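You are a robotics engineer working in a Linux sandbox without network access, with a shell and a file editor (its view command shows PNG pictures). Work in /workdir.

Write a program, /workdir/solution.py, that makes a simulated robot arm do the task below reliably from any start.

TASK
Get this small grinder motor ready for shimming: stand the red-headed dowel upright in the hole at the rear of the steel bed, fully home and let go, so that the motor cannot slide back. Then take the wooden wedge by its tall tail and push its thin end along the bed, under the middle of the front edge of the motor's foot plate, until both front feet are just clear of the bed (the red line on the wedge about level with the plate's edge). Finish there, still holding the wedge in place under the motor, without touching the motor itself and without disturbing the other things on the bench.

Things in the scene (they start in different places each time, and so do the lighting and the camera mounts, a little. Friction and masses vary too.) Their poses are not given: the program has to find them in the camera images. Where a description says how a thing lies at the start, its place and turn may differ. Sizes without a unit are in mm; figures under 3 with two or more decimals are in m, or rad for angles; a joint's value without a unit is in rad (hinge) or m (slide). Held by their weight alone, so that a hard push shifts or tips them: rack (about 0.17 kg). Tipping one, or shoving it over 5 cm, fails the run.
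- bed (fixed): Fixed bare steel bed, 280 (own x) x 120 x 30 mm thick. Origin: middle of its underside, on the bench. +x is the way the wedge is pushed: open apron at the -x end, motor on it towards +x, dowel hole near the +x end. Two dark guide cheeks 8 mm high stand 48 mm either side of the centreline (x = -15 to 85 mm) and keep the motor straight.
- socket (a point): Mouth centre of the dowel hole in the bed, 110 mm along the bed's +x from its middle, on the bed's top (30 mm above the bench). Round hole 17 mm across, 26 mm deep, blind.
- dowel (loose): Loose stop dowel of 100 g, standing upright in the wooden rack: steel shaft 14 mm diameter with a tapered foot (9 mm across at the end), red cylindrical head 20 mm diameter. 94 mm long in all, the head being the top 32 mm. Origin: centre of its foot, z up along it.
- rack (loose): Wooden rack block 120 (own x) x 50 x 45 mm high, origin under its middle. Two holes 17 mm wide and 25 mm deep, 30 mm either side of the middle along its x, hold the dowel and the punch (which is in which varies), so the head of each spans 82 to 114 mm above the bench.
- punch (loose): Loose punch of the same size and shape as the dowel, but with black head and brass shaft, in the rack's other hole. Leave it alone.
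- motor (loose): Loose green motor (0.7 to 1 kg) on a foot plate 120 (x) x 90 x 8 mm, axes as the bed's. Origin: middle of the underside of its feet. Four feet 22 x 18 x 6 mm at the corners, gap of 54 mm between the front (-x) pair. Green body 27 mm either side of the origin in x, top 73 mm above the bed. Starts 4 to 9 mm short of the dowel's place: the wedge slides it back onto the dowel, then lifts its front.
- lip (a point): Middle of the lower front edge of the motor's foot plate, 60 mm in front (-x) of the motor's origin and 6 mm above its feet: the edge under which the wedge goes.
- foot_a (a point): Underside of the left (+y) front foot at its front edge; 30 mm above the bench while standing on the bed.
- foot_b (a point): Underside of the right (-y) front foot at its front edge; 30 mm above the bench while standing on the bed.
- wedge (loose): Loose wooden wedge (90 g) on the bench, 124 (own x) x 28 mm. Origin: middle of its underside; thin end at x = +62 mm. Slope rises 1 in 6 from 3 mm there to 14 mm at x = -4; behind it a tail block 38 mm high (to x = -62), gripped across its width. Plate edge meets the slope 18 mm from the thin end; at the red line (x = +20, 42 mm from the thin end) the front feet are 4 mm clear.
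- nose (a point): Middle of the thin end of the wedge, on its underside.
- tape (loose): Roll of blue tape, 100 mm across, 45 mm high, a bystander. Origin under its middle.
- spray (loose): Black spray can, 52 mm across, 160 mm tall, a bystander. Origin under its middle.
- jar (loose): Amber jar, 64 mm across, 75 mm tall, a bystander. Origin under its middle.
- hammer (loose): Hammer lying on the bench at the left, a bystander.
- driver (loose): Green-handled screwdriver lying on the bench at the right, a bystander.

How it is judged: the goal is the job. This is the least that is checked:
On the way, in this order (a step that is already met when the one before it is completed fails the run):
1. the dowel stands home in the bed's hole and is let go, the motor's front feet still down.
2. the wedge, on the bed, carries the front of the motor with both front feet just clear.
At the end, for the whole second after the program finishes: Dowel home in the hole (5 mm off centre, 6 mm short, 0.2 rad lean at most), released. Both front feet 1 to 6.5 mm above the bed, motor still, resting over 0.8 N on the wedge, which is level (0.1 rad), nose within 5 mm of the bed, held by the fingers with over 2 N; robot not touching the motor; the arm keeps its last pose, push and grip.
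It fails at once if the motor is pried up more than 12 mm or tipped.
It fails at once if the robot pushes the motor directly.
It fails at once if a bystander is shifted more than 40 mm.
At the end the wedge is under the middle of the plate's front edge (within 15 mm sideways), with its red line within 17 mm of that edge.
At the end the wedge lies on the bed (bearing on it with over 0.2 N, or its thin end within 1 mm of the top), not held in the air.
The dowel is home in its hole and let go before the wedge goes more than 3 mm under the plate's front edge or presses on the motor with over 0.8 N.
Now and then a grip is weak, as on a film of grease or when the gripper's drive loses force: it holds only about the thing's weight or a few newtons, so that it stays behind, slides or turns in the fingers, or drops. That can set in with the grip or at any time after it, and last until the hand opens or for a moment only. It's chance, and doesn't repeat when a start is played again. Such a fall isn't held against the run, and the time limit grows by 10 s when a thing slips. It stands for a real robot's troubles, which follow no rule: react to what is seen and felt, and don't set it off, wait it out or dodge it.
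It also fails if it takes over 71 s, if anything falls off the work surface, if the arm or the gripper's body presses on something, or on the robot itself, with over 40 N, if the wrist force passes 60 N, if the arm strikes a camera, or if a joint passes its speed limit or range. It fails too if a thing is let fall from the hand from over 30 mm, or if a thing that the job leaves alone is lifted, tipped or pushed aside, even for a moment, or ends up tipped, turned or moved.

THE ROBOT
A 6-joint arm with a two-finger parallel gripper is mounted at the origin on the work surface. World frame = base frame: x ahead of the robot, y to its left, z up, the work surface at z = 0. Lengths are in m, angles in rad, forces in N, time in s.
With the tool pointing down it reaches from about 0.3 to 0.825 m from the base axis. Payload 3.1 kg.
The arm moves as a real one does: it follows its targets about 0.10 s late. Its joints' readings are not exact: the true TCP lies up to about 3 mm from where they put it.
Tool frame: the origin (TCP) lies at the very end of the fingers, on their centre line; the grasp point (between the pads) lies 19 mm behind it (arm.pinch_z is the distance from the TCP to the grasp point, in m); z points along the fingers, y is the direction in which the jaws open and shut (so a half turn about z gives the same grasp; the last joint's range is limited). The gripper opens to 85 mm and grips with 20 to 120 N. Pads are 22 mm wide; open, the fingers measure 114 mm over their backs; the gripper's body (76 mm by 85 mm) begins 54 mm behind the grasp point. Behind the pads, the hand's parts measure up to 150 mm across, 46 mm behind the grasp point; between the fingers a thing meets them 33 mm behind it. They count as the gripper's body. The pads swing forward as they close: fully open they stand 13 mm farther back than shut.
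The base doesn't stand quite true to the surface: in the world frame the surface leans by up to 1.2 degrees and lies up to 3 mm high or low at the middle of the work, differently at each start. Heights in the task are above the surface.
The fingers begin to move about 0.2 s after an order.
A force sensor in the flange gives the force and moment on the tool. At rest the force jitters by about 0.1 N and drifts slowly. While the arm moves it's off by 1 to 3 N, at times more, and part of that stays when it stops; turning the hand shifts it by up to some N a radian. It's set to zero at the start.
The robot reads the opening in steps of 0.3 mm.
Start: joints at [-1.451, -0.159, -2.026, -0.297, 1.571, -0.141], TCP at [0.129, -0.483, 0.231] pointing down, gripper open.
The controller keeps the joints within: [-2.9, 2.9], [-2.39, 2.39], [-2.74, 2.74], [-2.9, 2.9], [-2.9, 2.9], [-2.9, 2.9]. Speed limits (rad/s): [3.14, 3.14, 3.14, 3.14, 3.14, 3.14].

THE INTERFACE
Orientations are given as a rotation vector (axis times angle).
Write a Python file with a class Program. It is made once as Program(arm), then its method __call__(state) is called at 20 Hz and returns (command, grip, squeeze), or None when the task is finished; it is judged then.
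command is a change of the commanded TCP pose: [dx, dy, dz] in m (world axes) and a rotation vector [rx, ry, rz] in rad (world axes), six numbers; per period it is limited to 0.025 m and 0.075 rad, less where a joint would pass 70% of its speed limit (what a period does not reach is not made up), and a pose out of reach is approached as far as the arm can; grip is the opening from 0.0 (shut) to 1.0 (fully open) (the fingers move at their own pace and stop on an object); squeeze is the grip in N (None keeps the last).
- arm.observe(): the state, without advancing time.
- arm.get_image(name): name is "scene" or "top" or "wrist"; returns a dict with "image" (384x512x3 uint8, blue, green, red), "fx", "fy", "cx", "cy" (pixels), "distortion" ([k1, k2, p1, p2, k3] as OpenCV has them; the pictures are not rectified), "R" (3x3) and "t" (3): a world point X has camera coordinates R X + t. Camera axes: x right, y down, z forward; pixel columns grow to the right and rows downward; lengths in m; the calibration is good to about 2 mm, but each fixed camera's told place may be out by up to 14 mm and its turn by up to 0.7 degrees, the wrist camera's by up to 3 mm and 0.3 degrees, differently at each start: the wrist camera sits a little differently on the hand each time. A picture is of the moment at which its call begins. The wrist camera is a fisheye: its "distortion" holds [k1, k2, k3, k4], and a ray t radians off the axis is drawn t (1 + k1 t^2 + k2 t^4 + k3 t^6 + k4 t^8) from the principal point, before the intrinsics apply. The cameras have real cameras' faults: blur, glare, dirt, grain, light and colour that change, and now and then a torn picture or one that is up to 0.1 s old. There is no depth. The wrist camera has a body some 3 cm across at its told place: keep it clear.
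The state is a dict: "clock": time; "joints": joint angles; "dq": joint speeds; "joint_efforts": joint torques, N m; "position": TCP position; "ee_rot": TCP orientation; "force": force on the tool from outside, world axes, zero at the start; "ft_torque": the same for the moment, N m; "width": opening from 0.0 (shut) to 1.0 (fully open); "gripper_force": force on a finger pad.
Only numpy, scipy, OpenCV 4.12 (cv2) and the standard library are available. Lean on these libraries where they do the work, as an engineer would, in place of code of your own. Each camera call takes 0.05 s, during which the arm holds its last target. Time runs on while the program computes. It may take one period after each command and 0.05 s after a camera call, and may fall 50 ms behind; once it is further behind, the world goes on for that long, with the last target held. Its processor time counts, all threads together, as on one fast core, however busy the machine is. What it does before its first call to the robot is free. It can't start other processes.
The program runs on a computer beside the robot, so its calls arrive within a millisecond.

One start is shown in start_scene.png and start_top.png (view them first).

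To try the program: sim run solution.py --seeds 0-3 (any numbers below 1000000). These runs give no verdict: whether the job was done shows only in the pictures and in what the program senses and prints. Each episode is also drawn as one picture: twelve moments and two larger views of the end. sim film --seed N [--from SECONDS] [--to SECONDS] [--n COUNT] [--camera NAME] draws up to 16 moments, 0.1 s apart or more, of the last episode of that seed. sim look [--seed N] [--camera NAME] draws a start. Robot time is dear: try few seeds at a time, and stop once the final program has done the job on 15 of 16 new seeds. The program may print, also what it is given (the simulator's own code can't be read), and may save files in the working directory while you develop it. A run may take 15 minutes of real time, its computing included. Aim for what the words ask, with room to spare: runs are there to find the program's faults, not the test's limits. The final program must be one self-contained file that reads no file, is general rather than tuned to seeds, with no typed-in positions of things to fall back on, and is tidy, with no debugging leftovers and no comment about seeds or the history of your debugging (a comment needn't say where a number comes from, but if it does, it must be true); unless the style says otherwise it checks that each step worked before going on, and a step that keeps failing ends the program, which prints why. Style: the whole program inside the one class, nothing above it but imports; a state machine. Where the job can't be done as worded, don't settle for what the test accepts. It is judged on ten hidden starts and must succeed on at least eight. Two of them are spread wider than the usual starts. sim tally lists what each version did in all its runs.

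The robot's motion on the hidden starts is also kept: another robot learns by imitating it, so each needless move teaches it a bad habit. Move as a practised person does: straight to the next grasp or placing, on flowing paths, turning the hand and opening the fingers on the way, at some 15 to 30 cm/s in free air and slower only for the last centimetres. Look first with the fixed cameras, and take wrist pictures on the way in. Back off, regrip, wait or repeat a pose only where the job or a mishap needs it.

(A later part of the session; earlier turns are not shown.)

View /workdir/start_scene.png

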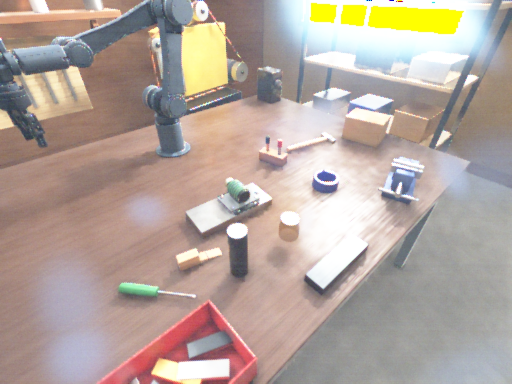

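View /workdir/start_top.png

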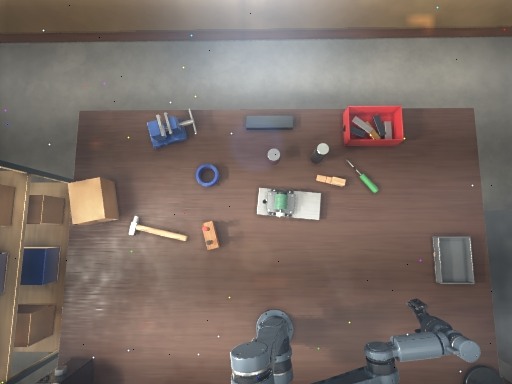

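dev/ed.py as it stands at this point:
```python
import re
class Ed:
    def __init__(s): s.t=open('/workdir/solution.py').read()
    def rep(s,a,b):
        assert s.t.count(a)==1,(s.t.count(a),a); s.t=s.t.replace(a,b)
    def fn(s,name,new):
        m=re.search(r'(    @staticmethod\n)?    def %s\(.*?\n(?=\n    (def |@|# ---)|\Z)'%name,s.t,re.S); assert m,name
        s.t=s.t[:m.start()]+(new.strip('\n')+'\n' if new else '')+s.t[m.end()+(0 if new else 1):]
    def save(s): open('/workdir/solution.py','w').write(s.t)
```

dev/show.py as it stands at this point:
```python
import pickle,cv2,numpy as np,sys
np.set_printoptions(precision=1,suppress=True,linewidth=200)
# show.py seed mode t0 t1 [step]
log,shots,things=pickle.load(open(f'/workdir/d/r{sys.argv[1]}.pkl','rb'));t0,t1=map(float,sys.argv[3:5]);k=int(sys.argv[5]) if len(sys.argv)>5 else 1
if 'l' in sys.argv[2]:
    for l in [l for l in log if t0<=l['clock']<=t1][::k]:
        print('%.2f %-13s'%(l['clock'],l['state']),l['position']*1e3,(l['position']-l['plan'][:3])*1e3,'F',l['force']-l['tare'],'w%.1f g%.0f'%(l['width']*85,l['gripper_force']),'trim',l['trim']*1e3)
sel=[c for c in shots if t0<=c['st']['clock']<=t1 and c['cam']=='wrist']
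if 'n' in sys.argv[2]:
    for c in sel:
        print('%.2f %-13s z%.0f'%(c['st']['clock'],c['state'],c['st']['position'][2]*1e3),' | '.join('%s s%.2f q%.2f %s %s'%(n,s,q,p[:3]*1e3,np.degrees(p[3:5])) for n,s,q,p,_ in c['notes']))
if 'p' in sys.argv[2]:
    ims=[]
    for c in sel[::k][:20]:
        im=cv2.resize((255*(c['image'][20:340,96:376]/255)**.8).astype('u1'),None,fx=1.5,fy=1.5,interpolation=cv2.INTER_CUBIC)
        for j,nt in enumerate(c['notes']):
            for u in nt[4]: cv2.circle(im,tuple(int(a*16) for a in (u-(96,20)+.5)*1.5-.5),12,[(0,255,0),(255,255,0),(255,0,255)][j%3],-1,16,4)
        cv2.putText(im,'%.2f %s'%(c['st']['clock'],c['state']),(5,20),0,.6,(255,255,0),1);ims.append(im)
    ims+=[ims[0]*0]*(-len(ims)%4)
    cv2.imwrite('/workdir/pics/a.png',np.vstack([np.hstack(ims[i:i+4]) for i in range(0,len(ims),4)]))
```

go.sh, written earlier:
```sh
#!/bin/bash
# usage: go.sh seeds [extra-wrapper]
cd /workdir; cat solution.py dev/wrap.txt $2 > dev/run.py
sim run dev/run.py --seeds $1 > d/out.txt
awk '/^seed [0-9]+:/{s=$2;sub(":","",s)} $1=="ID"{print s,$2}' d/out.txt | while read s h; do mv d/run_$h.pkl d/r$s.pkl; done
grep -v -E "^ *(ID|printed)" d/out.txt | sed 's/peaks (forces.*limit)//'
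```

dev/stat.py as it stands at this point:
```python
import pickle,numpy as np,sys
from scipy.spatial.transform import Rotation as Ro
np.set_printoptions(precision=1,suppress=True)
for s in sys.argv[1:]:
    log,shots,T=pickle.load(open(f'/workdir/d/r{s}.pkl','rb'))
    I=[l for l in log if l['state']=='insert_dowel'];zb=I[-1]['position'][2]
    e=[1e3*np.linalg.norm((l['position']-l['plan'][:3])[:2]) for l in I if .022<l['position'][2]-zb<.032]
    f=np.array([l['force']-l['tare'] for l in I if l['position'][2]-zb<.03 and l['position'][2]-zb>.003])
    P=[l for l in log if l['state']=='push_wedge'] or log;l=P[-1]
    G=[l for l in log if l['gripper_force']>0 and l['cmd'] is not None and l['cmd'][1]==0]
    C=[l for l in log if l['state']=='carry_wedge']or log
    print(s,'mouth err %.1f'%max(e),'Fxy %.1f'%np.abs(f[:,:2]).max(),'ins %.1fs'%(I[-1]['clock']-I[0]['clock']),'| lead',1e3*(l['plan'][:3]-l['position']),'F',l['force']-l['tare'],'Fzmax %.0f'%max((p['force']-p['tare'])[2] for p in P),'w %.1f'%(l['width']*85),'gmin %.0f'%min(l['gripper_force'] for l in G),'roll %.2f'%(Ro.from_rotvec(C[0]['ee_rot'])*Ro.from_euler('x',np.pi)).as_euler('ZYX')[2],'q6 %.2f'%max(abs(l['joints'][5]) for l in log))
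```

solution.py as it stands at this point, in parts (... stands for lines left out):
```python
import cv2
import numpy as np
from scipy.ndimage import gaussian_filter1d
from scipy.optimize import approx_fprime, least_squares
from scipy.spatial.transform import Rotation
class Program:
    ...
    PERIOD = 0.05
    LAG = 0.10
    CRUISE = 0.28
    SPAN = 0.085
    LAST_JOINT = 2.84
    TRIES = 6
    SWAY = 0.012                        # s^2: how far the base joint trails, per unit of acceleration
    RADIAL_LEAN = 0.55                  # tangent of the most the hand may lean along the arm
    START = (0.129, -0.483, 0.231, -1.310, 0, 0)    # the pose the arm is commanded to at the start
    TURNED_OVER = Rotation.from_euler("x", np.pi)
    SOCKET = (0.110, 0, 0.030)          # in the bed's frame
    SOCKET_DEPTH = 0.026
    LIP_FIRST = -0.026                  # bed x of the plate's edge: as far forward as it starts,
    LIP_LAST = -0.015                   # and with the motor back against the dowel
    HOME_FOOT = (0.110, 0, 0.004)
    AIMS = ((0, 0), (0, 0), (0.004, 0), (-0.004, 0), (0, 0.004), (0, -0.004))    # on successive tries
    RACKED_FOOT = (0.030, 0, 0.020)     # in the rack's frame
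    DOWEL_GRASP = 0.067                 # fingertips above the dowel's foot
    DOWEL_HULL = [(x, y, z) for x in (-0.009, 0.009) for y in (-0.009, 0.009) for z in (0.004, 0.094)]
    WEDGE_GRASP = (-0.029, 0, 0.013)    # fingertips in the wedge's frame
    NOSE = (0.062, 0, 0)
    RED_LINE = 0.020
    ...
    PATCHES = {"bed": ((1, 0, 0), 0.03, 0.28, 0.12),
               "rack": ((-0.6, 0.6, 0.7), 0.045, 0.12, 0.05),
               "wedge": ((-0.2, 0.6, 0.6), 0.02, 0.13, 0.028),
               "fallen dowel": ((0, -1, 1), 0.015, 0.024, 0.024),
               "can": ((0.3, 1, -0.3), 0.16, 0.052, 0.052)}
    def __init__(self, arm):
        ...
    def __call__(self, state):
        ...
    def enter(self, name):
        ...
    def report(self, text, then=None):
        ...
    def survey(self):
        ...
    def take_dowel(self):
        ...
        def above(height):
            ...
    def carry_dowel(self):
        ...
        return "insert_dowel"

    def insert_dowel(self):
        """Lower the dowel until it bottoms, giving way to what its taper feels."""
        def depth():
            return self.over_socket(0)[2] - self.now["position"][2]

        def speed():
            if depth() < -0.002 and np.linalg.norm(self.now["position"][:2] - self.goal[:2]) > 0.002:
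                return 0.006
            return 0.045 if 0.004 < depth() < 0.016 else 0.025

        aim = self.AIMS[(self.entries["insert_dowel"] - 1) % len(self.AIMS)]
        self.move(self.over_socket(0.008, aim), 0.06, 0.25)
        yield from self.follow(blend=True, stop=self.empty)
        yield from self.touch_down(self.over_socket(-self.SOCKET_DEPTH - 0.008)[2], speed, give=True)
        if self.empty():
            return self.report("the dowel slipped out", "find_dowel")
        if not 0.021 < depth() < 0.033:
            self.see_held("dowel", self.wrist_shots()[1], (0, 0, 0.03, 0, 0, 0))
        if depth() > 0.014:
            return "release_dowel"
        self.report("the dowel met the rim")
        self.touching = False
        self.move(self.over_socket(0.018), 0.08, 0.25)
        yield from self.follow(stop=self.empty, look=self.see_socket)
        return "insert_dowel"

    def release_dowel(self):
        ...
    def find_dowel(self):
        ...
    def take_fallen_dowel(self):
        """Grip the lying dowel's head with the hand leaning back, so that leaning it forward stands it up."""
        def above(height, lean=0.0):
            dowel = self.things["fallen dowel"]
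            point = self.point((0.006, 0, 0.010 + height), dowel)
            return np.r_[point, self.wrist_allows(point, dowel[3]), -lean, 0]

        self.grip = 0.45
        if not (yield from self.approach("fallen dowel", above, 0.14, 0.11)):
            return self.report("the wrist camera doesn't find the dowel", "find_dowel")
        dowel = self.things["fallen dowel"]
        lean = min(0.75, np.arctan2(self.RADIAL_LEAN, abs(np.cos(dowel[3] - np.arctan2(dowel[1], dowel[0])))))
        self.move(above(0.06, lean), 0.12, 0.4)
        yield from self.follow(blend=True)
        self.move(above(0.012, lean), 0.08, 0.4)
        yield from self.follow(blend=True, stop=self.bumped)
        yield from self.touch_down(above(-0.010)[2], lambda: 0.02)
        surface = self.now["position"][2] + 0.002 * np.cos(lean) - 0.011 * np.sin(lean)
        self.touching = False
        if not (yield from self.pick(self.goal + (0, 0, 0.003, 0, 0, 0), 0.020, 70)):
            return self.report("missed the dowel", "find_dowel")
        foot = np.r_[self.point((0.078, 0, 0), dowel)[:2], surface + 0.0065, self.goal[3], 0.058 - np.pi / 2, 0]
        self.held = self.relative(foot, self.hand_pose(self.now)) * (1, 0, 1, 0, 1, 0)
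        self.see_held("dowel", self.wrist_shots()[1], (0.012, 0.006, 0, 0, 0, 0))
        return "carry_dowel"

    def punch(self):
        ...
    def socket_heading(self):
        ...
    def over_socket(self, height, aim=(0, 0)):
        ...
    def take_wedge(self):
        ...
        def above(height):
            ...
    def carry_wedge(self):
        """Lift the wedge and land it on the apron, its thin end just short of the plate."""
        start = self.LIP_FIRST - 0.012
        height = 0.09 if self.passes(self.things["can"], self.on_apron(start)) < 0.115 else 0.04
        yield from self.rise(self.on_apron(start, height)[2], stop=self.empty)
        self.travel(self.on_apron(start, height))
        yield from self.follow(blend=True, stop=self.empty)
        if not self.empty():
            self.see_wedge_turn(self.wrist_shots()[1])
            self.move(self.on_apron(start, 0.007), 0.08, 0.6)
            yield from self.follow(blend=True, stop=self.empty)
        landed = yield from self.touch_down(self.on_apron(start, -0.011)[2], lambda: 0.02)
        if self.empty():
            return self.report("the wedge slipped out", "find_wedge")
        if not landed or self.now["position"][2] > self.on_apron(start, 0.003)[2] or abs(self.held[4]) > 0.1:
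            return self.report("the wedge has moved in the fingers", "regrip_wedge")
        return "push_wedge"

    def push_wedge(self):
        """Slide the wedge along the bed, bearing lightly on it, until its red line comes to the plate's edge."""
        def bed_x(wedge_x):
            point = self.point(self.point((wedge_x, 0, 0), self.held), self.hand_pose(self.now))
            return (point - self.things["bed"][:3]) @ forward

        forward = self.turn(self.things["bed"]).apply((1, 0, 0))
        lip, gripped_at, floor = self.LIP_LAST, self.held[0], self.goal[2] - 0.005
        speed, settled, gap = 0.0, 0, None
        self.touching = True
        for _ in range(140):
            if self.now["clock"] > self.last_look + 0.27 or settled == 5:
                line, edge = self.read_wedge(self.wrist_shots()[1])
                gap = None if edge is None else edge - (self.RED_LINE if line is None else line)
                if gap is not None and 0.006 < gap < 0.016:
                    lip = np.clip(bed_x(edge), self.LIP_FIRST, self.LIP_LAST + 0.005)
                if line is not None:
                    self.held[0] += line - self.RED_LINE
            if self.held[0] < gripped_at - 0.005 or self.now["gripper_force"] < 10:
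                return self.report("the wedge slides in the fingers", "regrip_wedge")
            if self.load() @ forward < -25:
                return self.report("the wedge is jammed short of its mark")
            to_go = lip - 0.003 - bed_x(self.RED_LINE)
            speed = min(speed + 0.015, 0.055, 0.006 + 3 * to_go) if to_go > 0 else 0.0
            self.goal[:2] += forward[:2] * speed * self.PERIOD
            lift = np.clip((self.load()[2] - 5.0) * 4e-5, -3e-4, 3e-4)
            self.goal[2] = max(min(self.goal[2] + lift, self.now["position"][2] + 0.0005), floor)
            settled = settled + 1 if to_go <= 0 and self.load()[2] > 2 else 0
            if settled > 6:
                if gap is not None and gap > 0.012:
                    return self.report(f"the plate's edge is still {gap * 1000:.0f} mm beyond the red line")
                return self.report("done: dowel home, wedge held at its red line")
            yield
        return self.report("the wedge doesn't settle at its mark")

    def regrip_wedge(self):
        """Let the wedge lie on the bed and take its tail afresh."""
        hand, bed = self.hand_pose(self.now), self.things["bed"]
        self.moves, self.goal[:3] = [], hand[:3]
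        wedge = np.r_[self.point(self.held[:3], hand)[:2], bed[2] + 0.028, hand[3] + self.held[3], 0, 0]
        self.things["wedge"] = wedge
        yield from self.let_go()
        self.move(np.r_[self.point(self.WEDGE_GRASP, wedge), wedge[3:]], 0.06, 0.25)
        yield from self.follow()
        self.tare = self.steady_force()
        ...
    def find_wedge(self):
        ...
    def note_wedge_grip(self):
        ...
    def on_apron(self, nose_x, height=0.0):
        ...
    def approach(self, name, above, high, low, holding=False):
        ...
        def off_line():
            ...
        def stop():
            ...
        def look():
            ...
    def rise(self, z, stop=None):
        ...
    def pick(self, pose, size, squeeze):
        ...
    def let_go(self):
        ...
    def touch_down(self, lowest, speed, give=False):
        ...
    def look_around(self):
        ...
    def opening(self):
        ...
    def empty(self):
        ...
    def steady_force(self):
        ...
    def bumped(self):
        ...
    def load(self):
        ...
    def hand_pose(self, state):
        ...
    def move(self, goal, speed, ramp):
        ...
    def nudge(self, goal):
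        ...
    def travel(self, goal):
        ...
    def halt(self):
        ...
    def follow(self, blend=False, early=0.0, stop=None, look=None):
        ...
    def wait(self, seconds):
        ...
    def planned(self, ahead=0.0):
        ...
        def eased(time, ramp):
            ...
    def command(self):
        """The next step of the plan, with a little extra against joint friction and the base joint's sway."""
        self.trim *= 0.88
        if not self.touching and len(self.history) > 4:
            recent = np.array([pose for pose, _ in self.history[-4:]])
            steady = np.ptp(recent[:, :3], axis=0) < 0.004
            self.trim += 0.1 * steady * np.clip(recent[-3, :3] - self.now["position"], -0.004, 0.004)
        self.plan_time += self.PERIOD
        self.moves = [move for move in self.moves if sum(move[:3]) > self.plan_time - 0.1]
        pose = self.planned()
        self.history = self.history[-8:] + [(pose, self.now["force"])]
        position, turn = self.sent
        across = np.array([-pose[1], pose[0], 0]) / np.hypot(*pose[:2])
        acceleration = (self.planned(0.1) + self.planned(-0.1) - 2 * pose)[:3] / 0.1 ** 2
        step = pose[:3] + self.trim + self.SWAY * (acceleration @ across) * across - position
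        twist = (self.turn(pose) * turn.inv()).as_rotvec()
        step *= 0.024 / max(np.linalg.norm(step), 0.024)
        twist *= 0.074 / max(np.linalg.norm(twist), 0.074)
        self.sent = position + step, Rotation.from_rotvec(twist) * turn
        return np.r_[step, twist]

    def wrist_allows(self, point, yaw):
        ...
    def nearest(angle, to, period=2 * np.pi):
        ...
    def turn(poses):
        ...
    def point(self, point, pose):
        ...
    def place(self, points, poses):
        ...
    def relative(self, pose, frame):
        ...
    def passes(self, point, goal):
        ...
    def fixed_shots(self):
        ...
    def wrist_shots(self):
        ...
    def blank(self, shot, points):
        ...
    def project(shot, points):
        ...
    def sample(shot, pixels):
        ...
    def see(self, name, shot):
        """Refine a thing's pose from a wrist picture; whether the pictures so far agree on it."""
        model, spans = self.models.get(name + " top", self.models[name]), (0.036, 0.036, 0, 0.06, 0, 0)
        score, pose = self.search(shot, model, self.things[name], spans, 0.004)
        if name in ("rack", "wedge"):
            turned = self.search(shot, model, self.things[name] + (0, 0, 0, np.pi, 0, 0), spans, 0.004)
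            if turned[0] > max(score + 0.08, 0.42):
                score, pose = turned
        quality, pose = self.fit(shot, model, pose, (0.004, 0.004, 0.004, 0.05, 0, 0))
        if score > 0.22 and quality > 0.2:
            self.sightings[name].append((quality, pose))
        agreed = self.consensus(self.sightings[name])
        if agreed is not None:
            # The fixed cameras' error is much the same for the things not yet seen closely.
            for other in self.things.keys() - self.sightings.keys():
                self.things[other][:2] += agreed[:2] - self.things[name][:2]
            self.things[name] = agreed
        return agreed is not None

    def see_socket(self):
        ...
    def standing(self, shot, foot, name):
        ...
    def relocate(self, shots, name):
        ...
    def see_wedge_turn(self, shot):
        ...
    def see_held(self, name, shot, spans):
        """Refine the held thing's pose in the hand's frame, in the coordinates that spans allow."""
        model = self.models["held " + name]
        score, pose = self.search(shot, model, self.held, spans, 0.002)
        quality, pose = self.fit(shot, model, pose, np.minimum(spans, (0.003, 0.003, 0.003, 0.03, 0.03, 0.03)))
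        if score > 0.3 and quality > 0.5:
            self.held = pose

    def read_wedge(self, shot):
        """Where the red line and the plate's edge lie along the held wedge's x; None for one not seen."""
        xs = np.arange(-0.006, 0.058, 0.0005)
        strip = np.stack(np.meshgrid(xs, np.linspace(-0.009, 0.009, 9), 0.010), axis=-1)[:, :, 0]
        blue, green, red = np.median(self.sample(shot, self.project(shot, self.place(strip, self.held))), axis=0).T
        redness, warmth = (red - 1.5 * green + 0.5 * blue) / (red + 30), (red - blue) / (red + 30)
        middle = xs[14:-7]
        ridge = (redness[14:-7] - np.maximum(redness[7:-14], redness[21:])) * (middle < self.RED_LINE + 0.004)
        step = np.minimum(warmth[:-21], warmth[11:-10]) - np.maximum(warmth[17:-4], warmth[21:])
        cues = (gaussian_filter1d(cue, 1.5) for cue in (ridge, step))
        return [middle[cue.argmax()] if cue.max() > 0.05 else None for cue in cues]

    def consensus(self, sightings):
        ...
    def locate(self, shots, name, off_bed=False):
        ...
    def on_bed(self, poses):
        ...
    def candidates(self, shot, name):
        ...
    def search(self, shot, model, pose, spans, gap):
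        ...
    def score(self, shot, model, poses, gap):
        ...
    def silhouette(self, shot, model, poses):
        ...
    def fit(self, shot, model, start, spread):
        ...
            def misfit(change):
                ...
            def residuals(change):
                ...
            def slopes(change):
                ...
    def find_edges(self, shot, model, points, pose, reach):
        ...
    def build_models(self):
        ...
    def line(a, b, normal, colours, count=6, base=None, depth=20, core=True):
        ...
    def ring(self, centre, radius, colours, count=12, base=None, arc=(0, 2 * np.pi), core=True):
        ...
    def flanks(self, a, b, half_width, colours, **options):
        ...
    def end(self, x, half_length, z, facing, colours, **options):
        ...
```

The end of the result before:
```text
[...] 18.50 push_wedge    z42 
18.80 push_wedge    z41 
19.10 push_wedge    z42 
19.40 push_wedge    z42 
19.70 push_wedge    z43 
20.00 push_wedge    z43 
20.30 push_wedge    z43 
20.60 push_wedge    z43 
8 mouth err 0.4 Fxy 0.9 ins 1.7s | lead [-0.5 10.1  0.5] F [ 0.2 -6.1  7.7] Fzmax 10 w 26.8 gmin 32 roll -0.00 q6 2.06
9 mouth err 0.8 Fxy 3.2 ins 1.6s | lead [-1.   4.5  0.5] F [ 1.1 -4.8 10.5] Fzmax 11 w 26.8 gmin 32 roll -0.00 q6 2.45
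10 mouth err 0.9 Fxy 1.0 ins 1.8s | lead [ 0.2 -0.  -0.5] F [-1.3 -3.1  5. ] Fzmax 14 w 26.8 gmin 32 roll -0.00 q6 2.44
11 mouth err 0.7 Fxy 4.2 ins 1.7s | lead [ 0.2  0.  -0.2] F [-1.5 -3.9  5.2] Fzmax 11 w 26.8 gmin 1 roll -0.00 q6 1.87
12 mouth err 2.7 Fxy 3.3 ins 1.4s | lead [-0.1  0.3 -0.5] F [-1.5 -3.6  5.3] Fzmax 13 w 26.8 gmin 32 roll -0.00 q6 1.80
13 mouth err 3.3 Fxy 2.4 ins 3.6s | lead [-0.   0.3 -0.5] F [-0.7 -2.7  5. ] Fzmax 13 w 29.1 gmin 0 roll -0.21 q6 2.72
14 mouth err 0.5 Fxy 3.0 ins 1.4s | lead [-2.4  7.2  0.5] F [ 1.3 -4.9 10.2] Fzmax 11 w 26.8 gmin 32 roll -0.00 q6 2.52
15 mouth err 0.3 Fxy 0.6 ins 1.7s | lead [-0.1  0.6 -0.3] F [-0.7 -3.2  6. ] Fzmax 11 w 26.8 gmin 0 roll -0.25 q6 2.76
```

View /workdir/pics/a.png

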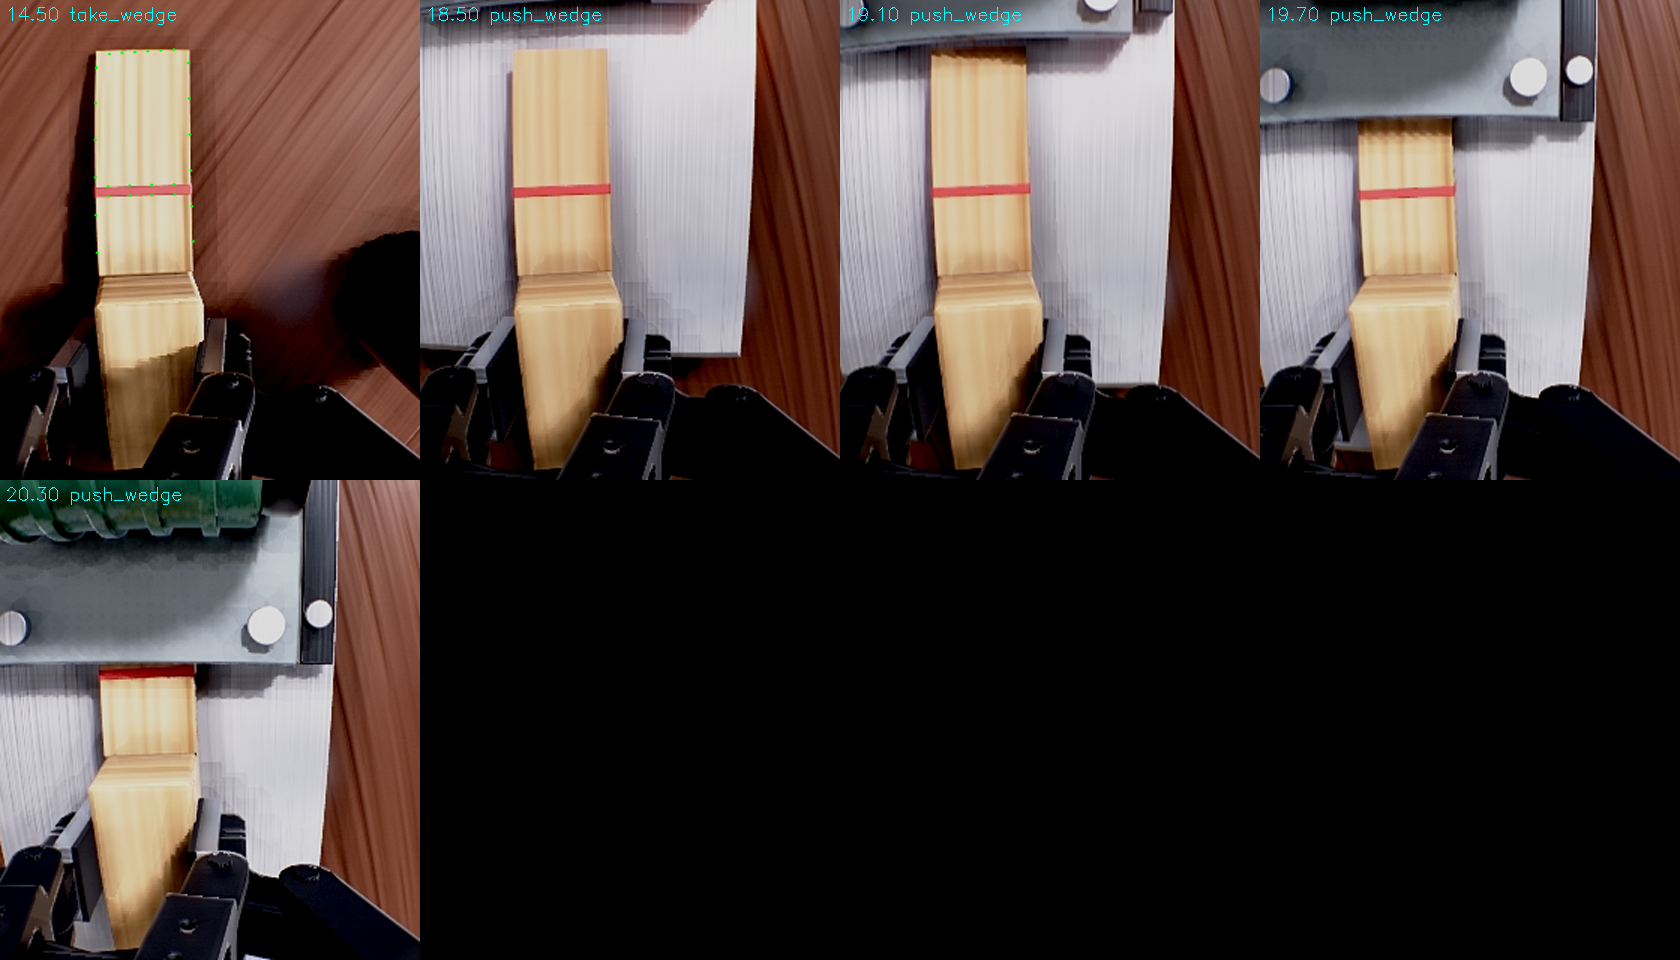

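```bash
cd /workdir; cat > dev/e4.py <<'E'
from ed import Ed
e=Ed()
e.fn('push_wedge','''
    def push_wedge(self):
        """Slide the wedge along the bed, bearing lightly on it, until its red line comes to the plate's edge."""
        bed = self.things["bed"]
        forward = self.turn(bed).apply((1, 0, 0))
        lip, gripped_at, floor = self.LIP_LAST, self.held[0], self.goal[2] - 0.006
        speed, settled, plate_seen = 0.0, 0, False
        self.touching = True
        for _ in range(160):
            hand = self.hand_pose(self.now)
            wedge_x = (self.point(self.held[:3], hand) - bed[:3]) @ forward
            if self.now["clock"] > self.last_look + 0.27 or settled == 4:
                line, edge = self.read_wedge(self.wrist_shots()[1], wedge_x)
                if edge is not None and edge < self.RED_LINE + 0.016:
                    plate_seen = True
                    if edge > self.RED_LINE + 0.006:
                        lip = np.clip(wedge_x + edge, self.LIP_FIRST, self.LIP_LAST + 0.004)
                if line is not None:
                    self.held[0] += line - self.RED_LINE
                    wedge_x += line - self.RED_LINE
            push, bearing = -self.load() @ forward, self.load()[2]
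            if self.held[0] < gripped_at - 0.006 or self.now["gripper_force"] < 10:
                return self.report("the wedge slides in the fingers", "regrip_wedge")
            if push > 25:
                return self.report("the wedge is jammed short of its mark")
            # The arm gives under load, so steer by where the wedge is and not by where it was sent.
            to_go = lip - 0.002 - self.RED_LINE - wedge_x
            lead = (self.goal[:3] - hand[:3]) @ forward
            speed = min(speed + 0.015, 0.055, 3 * to_go) if to_go > 0.001 or lead > 0 else 0.0
            self.goal[:2] += forward[:2] * speed * self.PERIOD
            highest = hand[2] + np.clip((bearing - 3) * 5e-4, 0, 0.003)
            self.goal[2] = max(min(self.goal[2] + np.clip((bearing - 2.5) * 8e-5, -3e-4, 6e-4), highest), floor)
            settled = settled + 1 if to_go < 0.0025 and bearing > 0 else 0
            if settled > 5:
                if not plate_seen and push < 1.5:
                    return self.report("the motor is neither seen nor felt on the wedge")
                return self.report("done: dowel home, wedge held at its red line")
            yield
        return self.report("the wedge doesn't settle at its mark")
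''')
e.rep('def read_wedge(self, shot):','def read_wedge(self, shot, wedge_x):')
e.rep('''None for one not seen."""
''','''None for one not seen.

        wedge_x is the wedge's place along the bed, which tells where the plate's edge can be.
        """
''')
e.rep('''        cues = (''','''        step *= (wedge_x + middle > self.LIP_FIRST - 0.005) & (wedge_x + middle < self.LIP_LAST + 0.008)
        cues = (''')
e.rep('''        if not landed or self.now["position"][2] > self.on_apron(start, 0.003)[2] or abs(self.held[4]) > 0.1:
            return self.report("the wedge has moved in the fingers", "regrip_wedge")
''','''        if not landed or self.now["position"][2] > self.on_apron(start, 0.003)[2]:
            return self.report("the wedge has moved in the fingers", "regrip_wedge")
        if rolled or abs(self.held[3:5]).max() > 0.12:
            return self.report("the wedge sits askew in the fingers", "regrip_wedge")
''')
e.rep('''        start = self.LIP_FIRST - 0.012
''','''        start, rolled = self.LIP_FIRST - 0.012, abs(self.goal[5]) > 0.06
''')
e.rep('self.on_apron(start, -0.011)[2], lambda: 0.02)','self.on_apron(start, -0.011)[2], lambda: (0.018, 3.0))')
e.rep('above(-0.010)[2], lambda: 0.02)','above(-0.010)[2], lambda: (0.018, 3.0))')
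e.rep('''        def speed():
            if depth() < -0.002 and np.linalg.norm(self.now["position"][:2] - self.goal[:2]) > 0.002:
                return 0.006
            return 0.045 if 0.004 < depth() < 0.016 else 0.025
''','''        def pace():
            if depth() < -0.002 and np.linalg.norm(self.now["position"][:2] - self.goal[:2]) > 0.002:
                return 0.008, 9.0
            return 0.045 if 0.006 < depth() < 0.016 else 0.025, 9.0 if depth() < 0.016 else 4.5
''')
e.rep('speed, give=True)','pace, give=True)')
e.fn('touch_down','''
    def touch_down(self, lowest, pace, give=False):
        """Creep down until the hand feels support (True) or comes to the lowest height (False).

        pace() gives the speed and the force that counts as support.
        """
        self.tare = self.steady_force()
        while self.now["position"][2] > lowest and self.goal[2] > lowest - 0.02 and not self.empty():
            load, (speed, support) = self.load(), pace()
            self.touching = self.touching or np.linalg.norm(load) > 2.5
            if load[2] > support and self.history[-1][1][2] - self.tare[2] > support / 4 or load[2] > support + 3:
                self.moves, self.goal[2] = [], self.now["position"][2]
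                return True
            self.goal[2] -= speed * self.PERIOD * np.clip(1.4 - load[2] / 4, 0.3, 1)
            if give:
                self.goal[:2] += np.clip((load[:2] - np.clip(load[:2], -2, 2)) * 1e-4, -5e-4, 5e-4)
            yield
        return False
''')
e.rep('agreed = self.consensus(self.sightings[name])','agreed = self.consensus(self.sightings[name], self.SOCKET if name == "bed" else (0, 0, 0))')
e.fn('consensus','''
    def consensus(self, sightings, focus):
        """Mean of the best group of (quality, pose) that agree on a focus point: no stale or torn pictures."""
        if len(sightings) < 2:
            return None
        poses = np.array([np.r_[self.point(focus, pose), pose[3:]] for _, pose in sightings])
        weights = np.array([quality for quality, _ in sightings]) ** 2 * 0.6 ** np.arange(len(poses))[::-1]
        changes = poses - poses[:, None]
        changes[..., 3] = self.nearest(changes[..., 3], 0)
        close = np.linalg.norm(changes * (1, 1, 0.4, 0.04, 0.04, 0.04), axis=2) < 0.003
        support = (close @ weights) * (close.sum(axis=1) > 1)
        best = support.argmax()
        if support[best] < 0.7 * weights.max():
            return None
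        pose = poses[best] + np.average(changes[best], axis=0, weights=close[best] * weights)
        return np.r_[self.point(np.negative(focus), pose), pose[3:]]
''')
e.rep('0.1 * steady','0.06 * steady')
e.save()
E
cd dev; python3 e4.py; cd ..; sed -i 's/def read_wedge(s,shot):/def read_wedge(s,shot,x):/; s/Base.read_wedge(s,shot)/Base.read_wedge(s,shot,x)/' dev/wrap.txt
sed -i "s/    G=\[l for l in log if.*/    G=[l for l in log if l['state'] in ('carry_dowel','insert_dowel','carry_wedge','push_wedge')][1:]/" dev/stat.py
dev/go.sh 13-22 | grep -v drawn; python3 dev/stat.py $(seq 13 22)
```

```text
seed 13: ran (22.93 s, 0.23 s of it while the program computed)
  : {'wrist_N': 12.47, 'joint_speed': 0.53}
    18.0 s, carry_wedge: the wedge sits askew in the fingers
    21.6 s, push_wedge: done: dowel home, wedge held at its red line
    take_dowel@0.0 carry_dowel@6.1 insert_dowel@8.1 (True 4.1) release_dowel@10.0 [bed 0.65] take_wedge@10.8 carry_wedge@14.5 (True 9.7) regrip_wedge@18.0 push_wedge@19.5 None@21.6
    20/- 21/- 20/46 21/43 20/26 20/22 20/21 [-0.5 -2.5  1.7]
seed 14: ran (22.28 s, 0.28 s of it while the program computed)
  : {'wrist_N': 11.85, 'joint_speed': 0.48}
    21.0 s, push_wedge: done: dowel home, wedge held at its red line
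    take_dowel@0.0 carry_dowel@6.1 insert_dowel@9.3 (True 7.6) release_dowel@10.8 [bed 0.64] take_wedge@11.6 carry_wedge@15.7 (True 9.6) push_wedge@18.8 None@21.0
    20/- 20/- 20/- 20/47 20/43 20/32 21/25 20/22 [ 0.8 -4.7  7.6]
seed 15: ran (23.49 s, 0.24 s of it while the program computed)
  : {'wrist_N': 12.71, 'joint_speed': 0.52}
    18.6 s, carry_wedge: the wedge sits askew in the fingers
    22.2 s, push_wedge: done: dowel home, wedge held at its red line
    take_dowel@0.0 carry_dowel@5.9 insert_dowel@7.9 (True 3.4) release_dowel@9.7 [bed 0.65] take_wedge@10.5 carry_wedge@14.5 (True 6.2) regrip_wedge@18.6 push_wedge@20.1 None@22.2
    21/- 20/- 20/44 20/39 20/28 21/24 20/23 [-0.9 -3.2  2. ]
seed 16: ran (20.69 s, 0.24 s of it while the program computed)
  : {'wrist_N': 9.32, 'joint_speed': 0.51}
    19.4 s, push_wedge: done: dowel home, wedge held at its red line
    take_dowel@0.0 carry_dowel@6.0 insert_dowel@8.4 (True 13.5) release_dowel@9.8 [bed 0.65] take_wedge@10.7 carry_wedge@14.2 (True 10.3) push_wedge@17.4 None@19.4
    20/- 20/- 20/- 20/51 20/44 20/32 20/22 20/22 [-0.4 -4.1  2.1]
seed 17: ran (21.42 s, 0.42 s of it while the program computed)
  : {'wrist_N': 10.12, 'joint_speed': 0.48}
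    20.1 s, push_wedge: done: dowel home, wedge held at its red line
    take_dowel@0.0 carry_dowel@5.9 insert_dowel@8.8 (True 4.3) release_dowel@10.6 [bed 0.65] take_wedge@11.4 carry_wedge@15.2 (True 6.5) push_wedge@18.1 None@20.1
    20/- 20/- 20/53 20/45 20/41 20/28 20/24 20/22 [-0.6 -3.6  2. ]
seed 18: ran (21.07 s, 0.23 s of it while the program computed)
  : {'wrist_N': 7.75, 'joint_speed': 0.51}
    19.8 s, push_wedge: done: dowel home, wedge held at its red line
    take_dowel@0.0 carry_dowel@5.9 insert_dowel@8.0 (False -0.3) release_dowel@10.0 [bed 0.65] take_wedge@10.9 carry_wedge@14.8 (True 7.8) push_wedge@17.7 None@19.8
    18/- 20/- 21/- 20/- 20/42 20/23 20/21 20/22 [-1.2 -3.   2.1]
seed 19: ran (21.83 s, 0.48 s of it while the program computed)
  : {'wrist_N': 11.39, 'joint_speed': 0.44}
    20.5 s, push_wedge: done: dowel home, wedge held at its red line
    take_dowel@0.0 carry_dowel@6.2 insert_dowel@8.6 (True 6.8) release_dowel@10.2 [bed 0.65] take_wedge@11.0 carry_wedge@15.2 (True 7.6) push_wedge@18.4 None@20.5
    19/- 20/- 20/- 20/40 20/38 20/25 20/24 19/19 [-1.1 -3.6  2.2]
seed 20: ran (20.27 s, 0.33 s of it while the program computed)
  : {'wrist_N': 14.3, 'joint_speed': 0.52}
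    19.0 s, push_wedge: done: dowel home, wedge held at its red line
    take_dowel@0.0 carry_dowel@5.8 insert_dowel@8.3 (True 5.1) release_dowel@10.0 [bed 0.65] take_wedge@10.8 carry_wedge@14.4 (True 10.4) push_wedge@16.9 None@19.0
    20/- 20/- 20/52 20/45 20/40 20/27 20/23 20/23 [-0.3 -3.   1.8]
seed 21: ran (19.1 s, 0.2 s of it while the program computed)
  : {'wrist_N': 10.97, 'joint_speed': 0.39}
    9.3 s, insert_dowel: the dowel met the rim
    11.0 s, insert_dowel: the dowel met the rim
    12.8 s, insert_dowel: the dowel met the rim
    14.1 s, insert_dowel: the dowel met the rim
    15.8 s, insert_dowel: the dowel met the rim
    17.1 s, insert_dowel: the dowel met the rim
    17.8 s, insert_dowel: giving up: insert_dowel was tried 6 times
    take_dowel@0.0 carry_dowel@6.2 insert_dowel@8.9 (True 48.0) insert_dowel@10.1 (True 34.2) insert_dowel@11.8 (True 33.8) insert_dowel@13.6 (True 47.5) insert_dowel@14.8 (True 34.3) insert_dowel@16.6 (True 47.0) insert_dowel@17.8
     [0.5 0.1 0.2]
seed 22: ran (21.17 s, 0.23 s of it while the program computed)
  : {'wrist_N': 11.4, 'joint_speed': 0.45}
    19.9 s, push_wedge: done: dowel home, wedge held at its red line
    take_dowel@0.0 carry_dowel@6.1 insert_dowel@9.0 (True 7.9) release_dowel@10.6 [bed 0.65] take_wedge@11.4 carry_wedge@15.1 (True 8.6) push_wedge@17.8 None@19.9
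    18/- 20/- 20/- 20/41 20/39 20/28 20/23 20/22 [ 0.2 -2.8  1.1]
10 run
13 mouth err 1.6 Fxy 1.5 ins 1.8s | lead [ 0.3  0.3 -0.1] F [-0.5 -2.5  1.7] Fzmax 9 w 26.5 gmin 32 roll -0.21 q6 2.72
14 mouth err 1.1 Fxy 4.8 ins 1.5s | lead [-1.3  6.4  2.3] F [ 0.8 -4.7  7.6] Fzmax 9 w 26.8 gmin 4 roll -0.00 q6 2.52
15 mouth err 1.2 Fxy 2.1 ins 1.7s | lead [ 0.1  0.2 -0.3] F [-0.9 -3.2  2. ] Fzmax 6 w 26.5 gmin 32 roll -0.25 q6 2.76
16 mouth err 1.3 Fxy 3.5 ins 1.3s | lead [ 0.6  0.1 -0. ] F [-0.4 -4.1  2.1] Fzmax 9 w 26.8 gmin 32 roll -0.00 q6 1.89
17 mouth err 0.4 Fxy 1.1 ins 1.7s | lead [ 0.9 -0.  -0.1] F [-0.6 -3.6  2. ] Fzmax 7 w 26.8 gmin 32 roll -0.00 q6 2.84
18 mouth err 1.0 Fxy 0.7 ins 2.0s | lead [ 0.2  0.3 -0.3] F [-1.2 -3.   2.1] Fzmax 8 w 26.8 gmin 19 roll -0.00 q6 2.40
19 mouth err 1.3 Fxy 2.5 ins 1.5s | lead [ 0.4  0.7 -0.1] F [-1.1 -3.6  2.2] Fzmax 11 w 26.5 gmin 32 roll -0.00 q6 2.37
20 mouth err 0.3 Fxy 1.6 ins 1.7s | lead [ 0.   0.3 -0.5] F [-0.3 -3.   1.8] Fzmax 8 w 26.8 gmin 32 roll -0.00 q6 2.35
21 mouth err 3.4 Fxy 2.4 ins 8.9s | lead [-0.7  0.5 -1. ] F [0.5 0.1 0.2] Fzmax 16 w 18.7 gmin 32 roll -0.00 q6 1.39
22 mouth err 0.8 Fxy 3.2 ins 1.5s | lead [ 0.1  0.5 -0.6] F [ 0.2 -2.8  1.1] Fzmax 10 w 26.8 gmin 32 roll -0.00 q6 2.51
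```

```bash
cd /workdir; python3 dev/show.py 21 n 0 20;python3 dev/show.py 14 l 10 21 | awk '$NF' | grep -v -E "g(0|3[0-9]|7[0-9]|6[0-9]) "; python3 dev/show.py 18 l 8 10.3 3; python3 dev/show.py 16 n 4 10;python3 dev/show.py 21 p 4 11.7
```

View /workdir/pics/a.png

```text
4.25 take_dowel    z192 rack top s0.38 q0.63 [521.1 430.9   1.1] [8. 0.]
4.50 take_dowel    z189 rack top s0.36 q0.77 [522.  431.   -0.2] [8.7 0. ]
4.75 take_dowel    z178 rack top s0.37 q0.64 [521.8 431.2  -1.3] [8.1 0. ]
6.25 take_dowel    z87 held dowel s0.50 q0.60 [  6.6  -4.8 -67.7] [0. 0.]
8.30 carry_dowel   z162 held dowel s0.42 q0.15 [  6.6  -4.8 -56.2] [0. 0.] | bed top s0.30 q0.31 [608.2 -62.5   1.1] [73.3  0. ]
8.55 carry_dowel   z162 held dowel s0.47 q0.23 [  6.6  -4.8 -60. ] [0. 0.] | bed top s0.40 q0.42 [612.6 -65.5   0.7] [75.6  0. ]
8.80 carry_dowel   z155 held dowel s0.46 q0.31 [  6.6  -4.8 -59.9] [0. 0.] | bed top s0.41 q0.40 [613.3 -65.9   1. ] [75.7  0. ]
9.35 insert_dowel  z113 held dowel s0.47 q0.23 [  6.6  -4.8 -59.2] [0. 0.]
9.60 insert_dowel  z112 held dowel s0.47 q0.23 [  6.6  -4.8 -59.2] [0. 0.] | bed top s0.38 q0.38 [613.1 -66.2   1. ] [75.7  0. ]
9.85 insert_dowel  z112 held dowel s0.48 q0.23 [  6.6  -4.8 -59.3] [0. 0.] | bed top s0.38 q0.38 [613.6 -66.3   1. ] [75.9  0. ]
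11.00 insert_dowel  z99 held dowel s0.47 q0.23 [  6.6  -4.8 -58.9] [0. 0.]
11.25 insert_dowel  z99 held dowel s0.48 q0.23 [  6.6  -4.8 -59.2] [0. 0.] | bed top s0.34 q0.37 [613.7 -66.5   1.1] [75.9  0. ]
11.50 insert_dowel  z105 held dowel s0.50 q0.24 [  6.6  -4.8 -59.3] [0. 0.] | bed top s0.38 q0.38 [614.5 -66.8   1.1] [76.3  0. ]
12.80 insert_dowel  z99 held dowel s0.48 q0.25 [  6.6  -4.8 -59. ] [0. 0.]
13.05 insert_dowel  z98 held dowel s0.52 q0.26 [  6.6  -4.8 -59.3] [0. 0.] | bed top s0.34 q0.37 [613.8 -66.6   1. ] [76.  0.]
13.30 insert_dowel  z105 held dowel s0.49 q0.25 [  6.6  -4.8 -59.3] [0. 0.] | bed top s0.38 q0.38 [615.4 -67.    1.1] [76.7  0. ]
14.10 insert_dowel  z112 held dowel s0.48 q0.23 [  6.6  -4.8 -59.1] [0. 0.]
14.35 insert_dowel  z113 held dowel s0.48 q0.23 [  6.6  -4.8 -59.1] [0. 0.] | bed top s0.38 q0.38 [613.4 -66.3   0.9] [75.8  0. ]
14.60 insert_dowel  z113 held dowel s0.48 q0.23 [  6.6  -4.8 -59.2] [0. 0.] | bed top s0.38 q0.38 [613.2 -66.2   0.9] [75.7  0. ]
15.80 insert_dowel  z99 held dowel s0.47 q0.23 [  6.6  -4.8 -59. ] [0. 0.]
16.05 insert_dowel  z99 held dowel s0.48 q0.24 [  6.6  -4.8 -59. ] [0. 0.] | bed top s0.37 q0.37 [614.  -66.6   1. ] [76.1  0. ]
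16.30 insert_dowel  z104 held dowel s0.48 q0.24 [  6.6  -4.8 -59.4] [0. 0.] | bed top s0.38 q0.38 [613.9 -66.6   1. ] [76.  0.]
17.05 insert_dowel  z112 held dowel s0.48 q0.23 [  6.6  -4.8 -59. ] [0. 0.]
17.30 insert_dowel  z109 held dowel s0.48 q0.23 [  6.6  -4.8 -59.4] [0. 0.] | bed top s0.37 q0.37 [613.4 -66.3   1.2] [75.8  0. ]
17.55 insert_dowel  z117 held dowel s0.47 q0.23 [  6.6  -4.8 -59.3] [0. 0.] | bed top s0.38 q0.38 [613.2 -66.2   1. ] [75.7  0. ]
8.03 insert_dowel  [536.  133.5 149.2] [-0.3  5.5 12.3] F [ 3.8 -3.  -0.1] w19.0 g20 trim [0.3 0.  0.2]
8.18 insert_dowel  [536.4 128.8 136.7] [-0.1  1.  13.6] F [ 3.6 -3.2 -0.4] w19.0 g20 trim [ 0.2 -0.3  0.2]
8.32 insert_dowel  [536.9 126.5 122. ] [ 0.4 -1.3 12.5] F [-0.5  0.   0.1] w19.0 g20 trim [ 0.1 -0.   0.1]
8.47 insert_dowel  [536.3 126.6 109.1] [-0.2 -1.2  4.7] F [ 0.1  0.  -1.2] w19.0 g20 trim [0.1 0.2 0.1]
8.62 insert_dowel  [536.8 126.8 104.6] [ 0.3 -1.   3.9] F [ 0.2 -0.1 -0.3] w19.0 g20 trim [0.  0.3 0. ]
8.78 insert_dowel  [536.9 127.  100.9] [ 0.4 -0.8  4. ] F [-0.   0.  -0.7] w19.0 g20 trim [-0.   0.3 -0. ]
8.93 insert_dowel  [536.8 127.   97. ] [ 0.2 -0.8  4.8] F [ 0.1 -0.5 -0.5] w19.0 g20 trim [-0.1  0.4 -0. ]
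9.07 insert_dowel  [536.8 127.   91.9] [ 0.3 -0.8  6.5] F [ 0.   0.1 -0.2] w19.0 g20 trim [-0.1  0.4 -0. ]
9.22 insert_dowel  [536.6 127.4  85.1] [ 0.  -0.4  4.5] F [ 0.1  0.1 -0.2] w19.0 g20 trim [-0.1  0.3 -0. ]
9.38 insert_dowel  [536.5 127.8  80.6] [-0.  -0.   3.7] F [ 0.2 -0.2  0.1] w19.0 g20 trim [-0.   0.3 -0. ]
9.53 insert_dowel  [537.  128.   77.8] [0.5 0.2 3.4] F [-0.  -0.2  3. ] w19.0 g22 trim [-0.   0.2 -0. ]
9.68 insert_dowel  [536.9 127.9  75. ] [0.4 0.1 3. ] F [ 0.5 -0.4  3.1] w19.0 g24 trim [-0.   0.1 -0. ]
9.82 insert_dowel  [536.8 127.9  72.6] [0.3 0.1 2.7] F [0.3 0.1 3.3] w19.0 g26 trim [-0.   0.1 -0. ]
9.97 insert_dowel  [536.6 127.9  70.3] [0.1 0.1 2.5] F [ 1.1 -0.2  3.3] w19.3 g21 trim [-0.   0.1 -0. ]
10.18 release_dowel [536.6 127.9  68.4] [0.1 0.1 0.6] F [ 0.6 -0.8  4.1] w19.0 g31 trim [-0.  0. -0.]
4.04 take_dowel    z191 rack top s0.38 q0.63 [500.2 398.    3. ] [0.2 0. ]
4.29 take_dowel    z189 rack top s0.35 q0.74 [501.9 397.3   4.6] [-0.4  0. ]
4.54 take_dowel    z178 rack top s0.31 q0.72 [501.9 397.    6.1] [-0.9  0. ]
6.04 take_dowel    z93 held dowel s0.56 q0.61 [  2.7  -1.5 -67.7] [0. 0.]
7.79 carry_dowel   z163 held dowel s0.60 q0.65 [  2.7  -1.5 -67.3] [0. 0.] | bed top s0.34 q0.46 [670.6   7.   -0.3] [85.4  0. ]
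8.04 carry_dowel   z162 held dowel s0.60 q0.65 [  2.7  -1.5 -67.4] [0. 0.] | bed top s0.32 q0.28 [660.7   9.7   2.7] [80.5  0. ]
8.29 carry_dowel   z153 held dowel s0.59 q0.58 [  2.7  -1.5 -67.2] [0. 0.] | bed top s0.41 q0.45 [669.8   6.9   2.8] [84.8  0. ]
9.84 insert_dowel  z79 held dowel s0.61 q0.58 [  2.7  -1.5 -67. ] [0. 0.]
```

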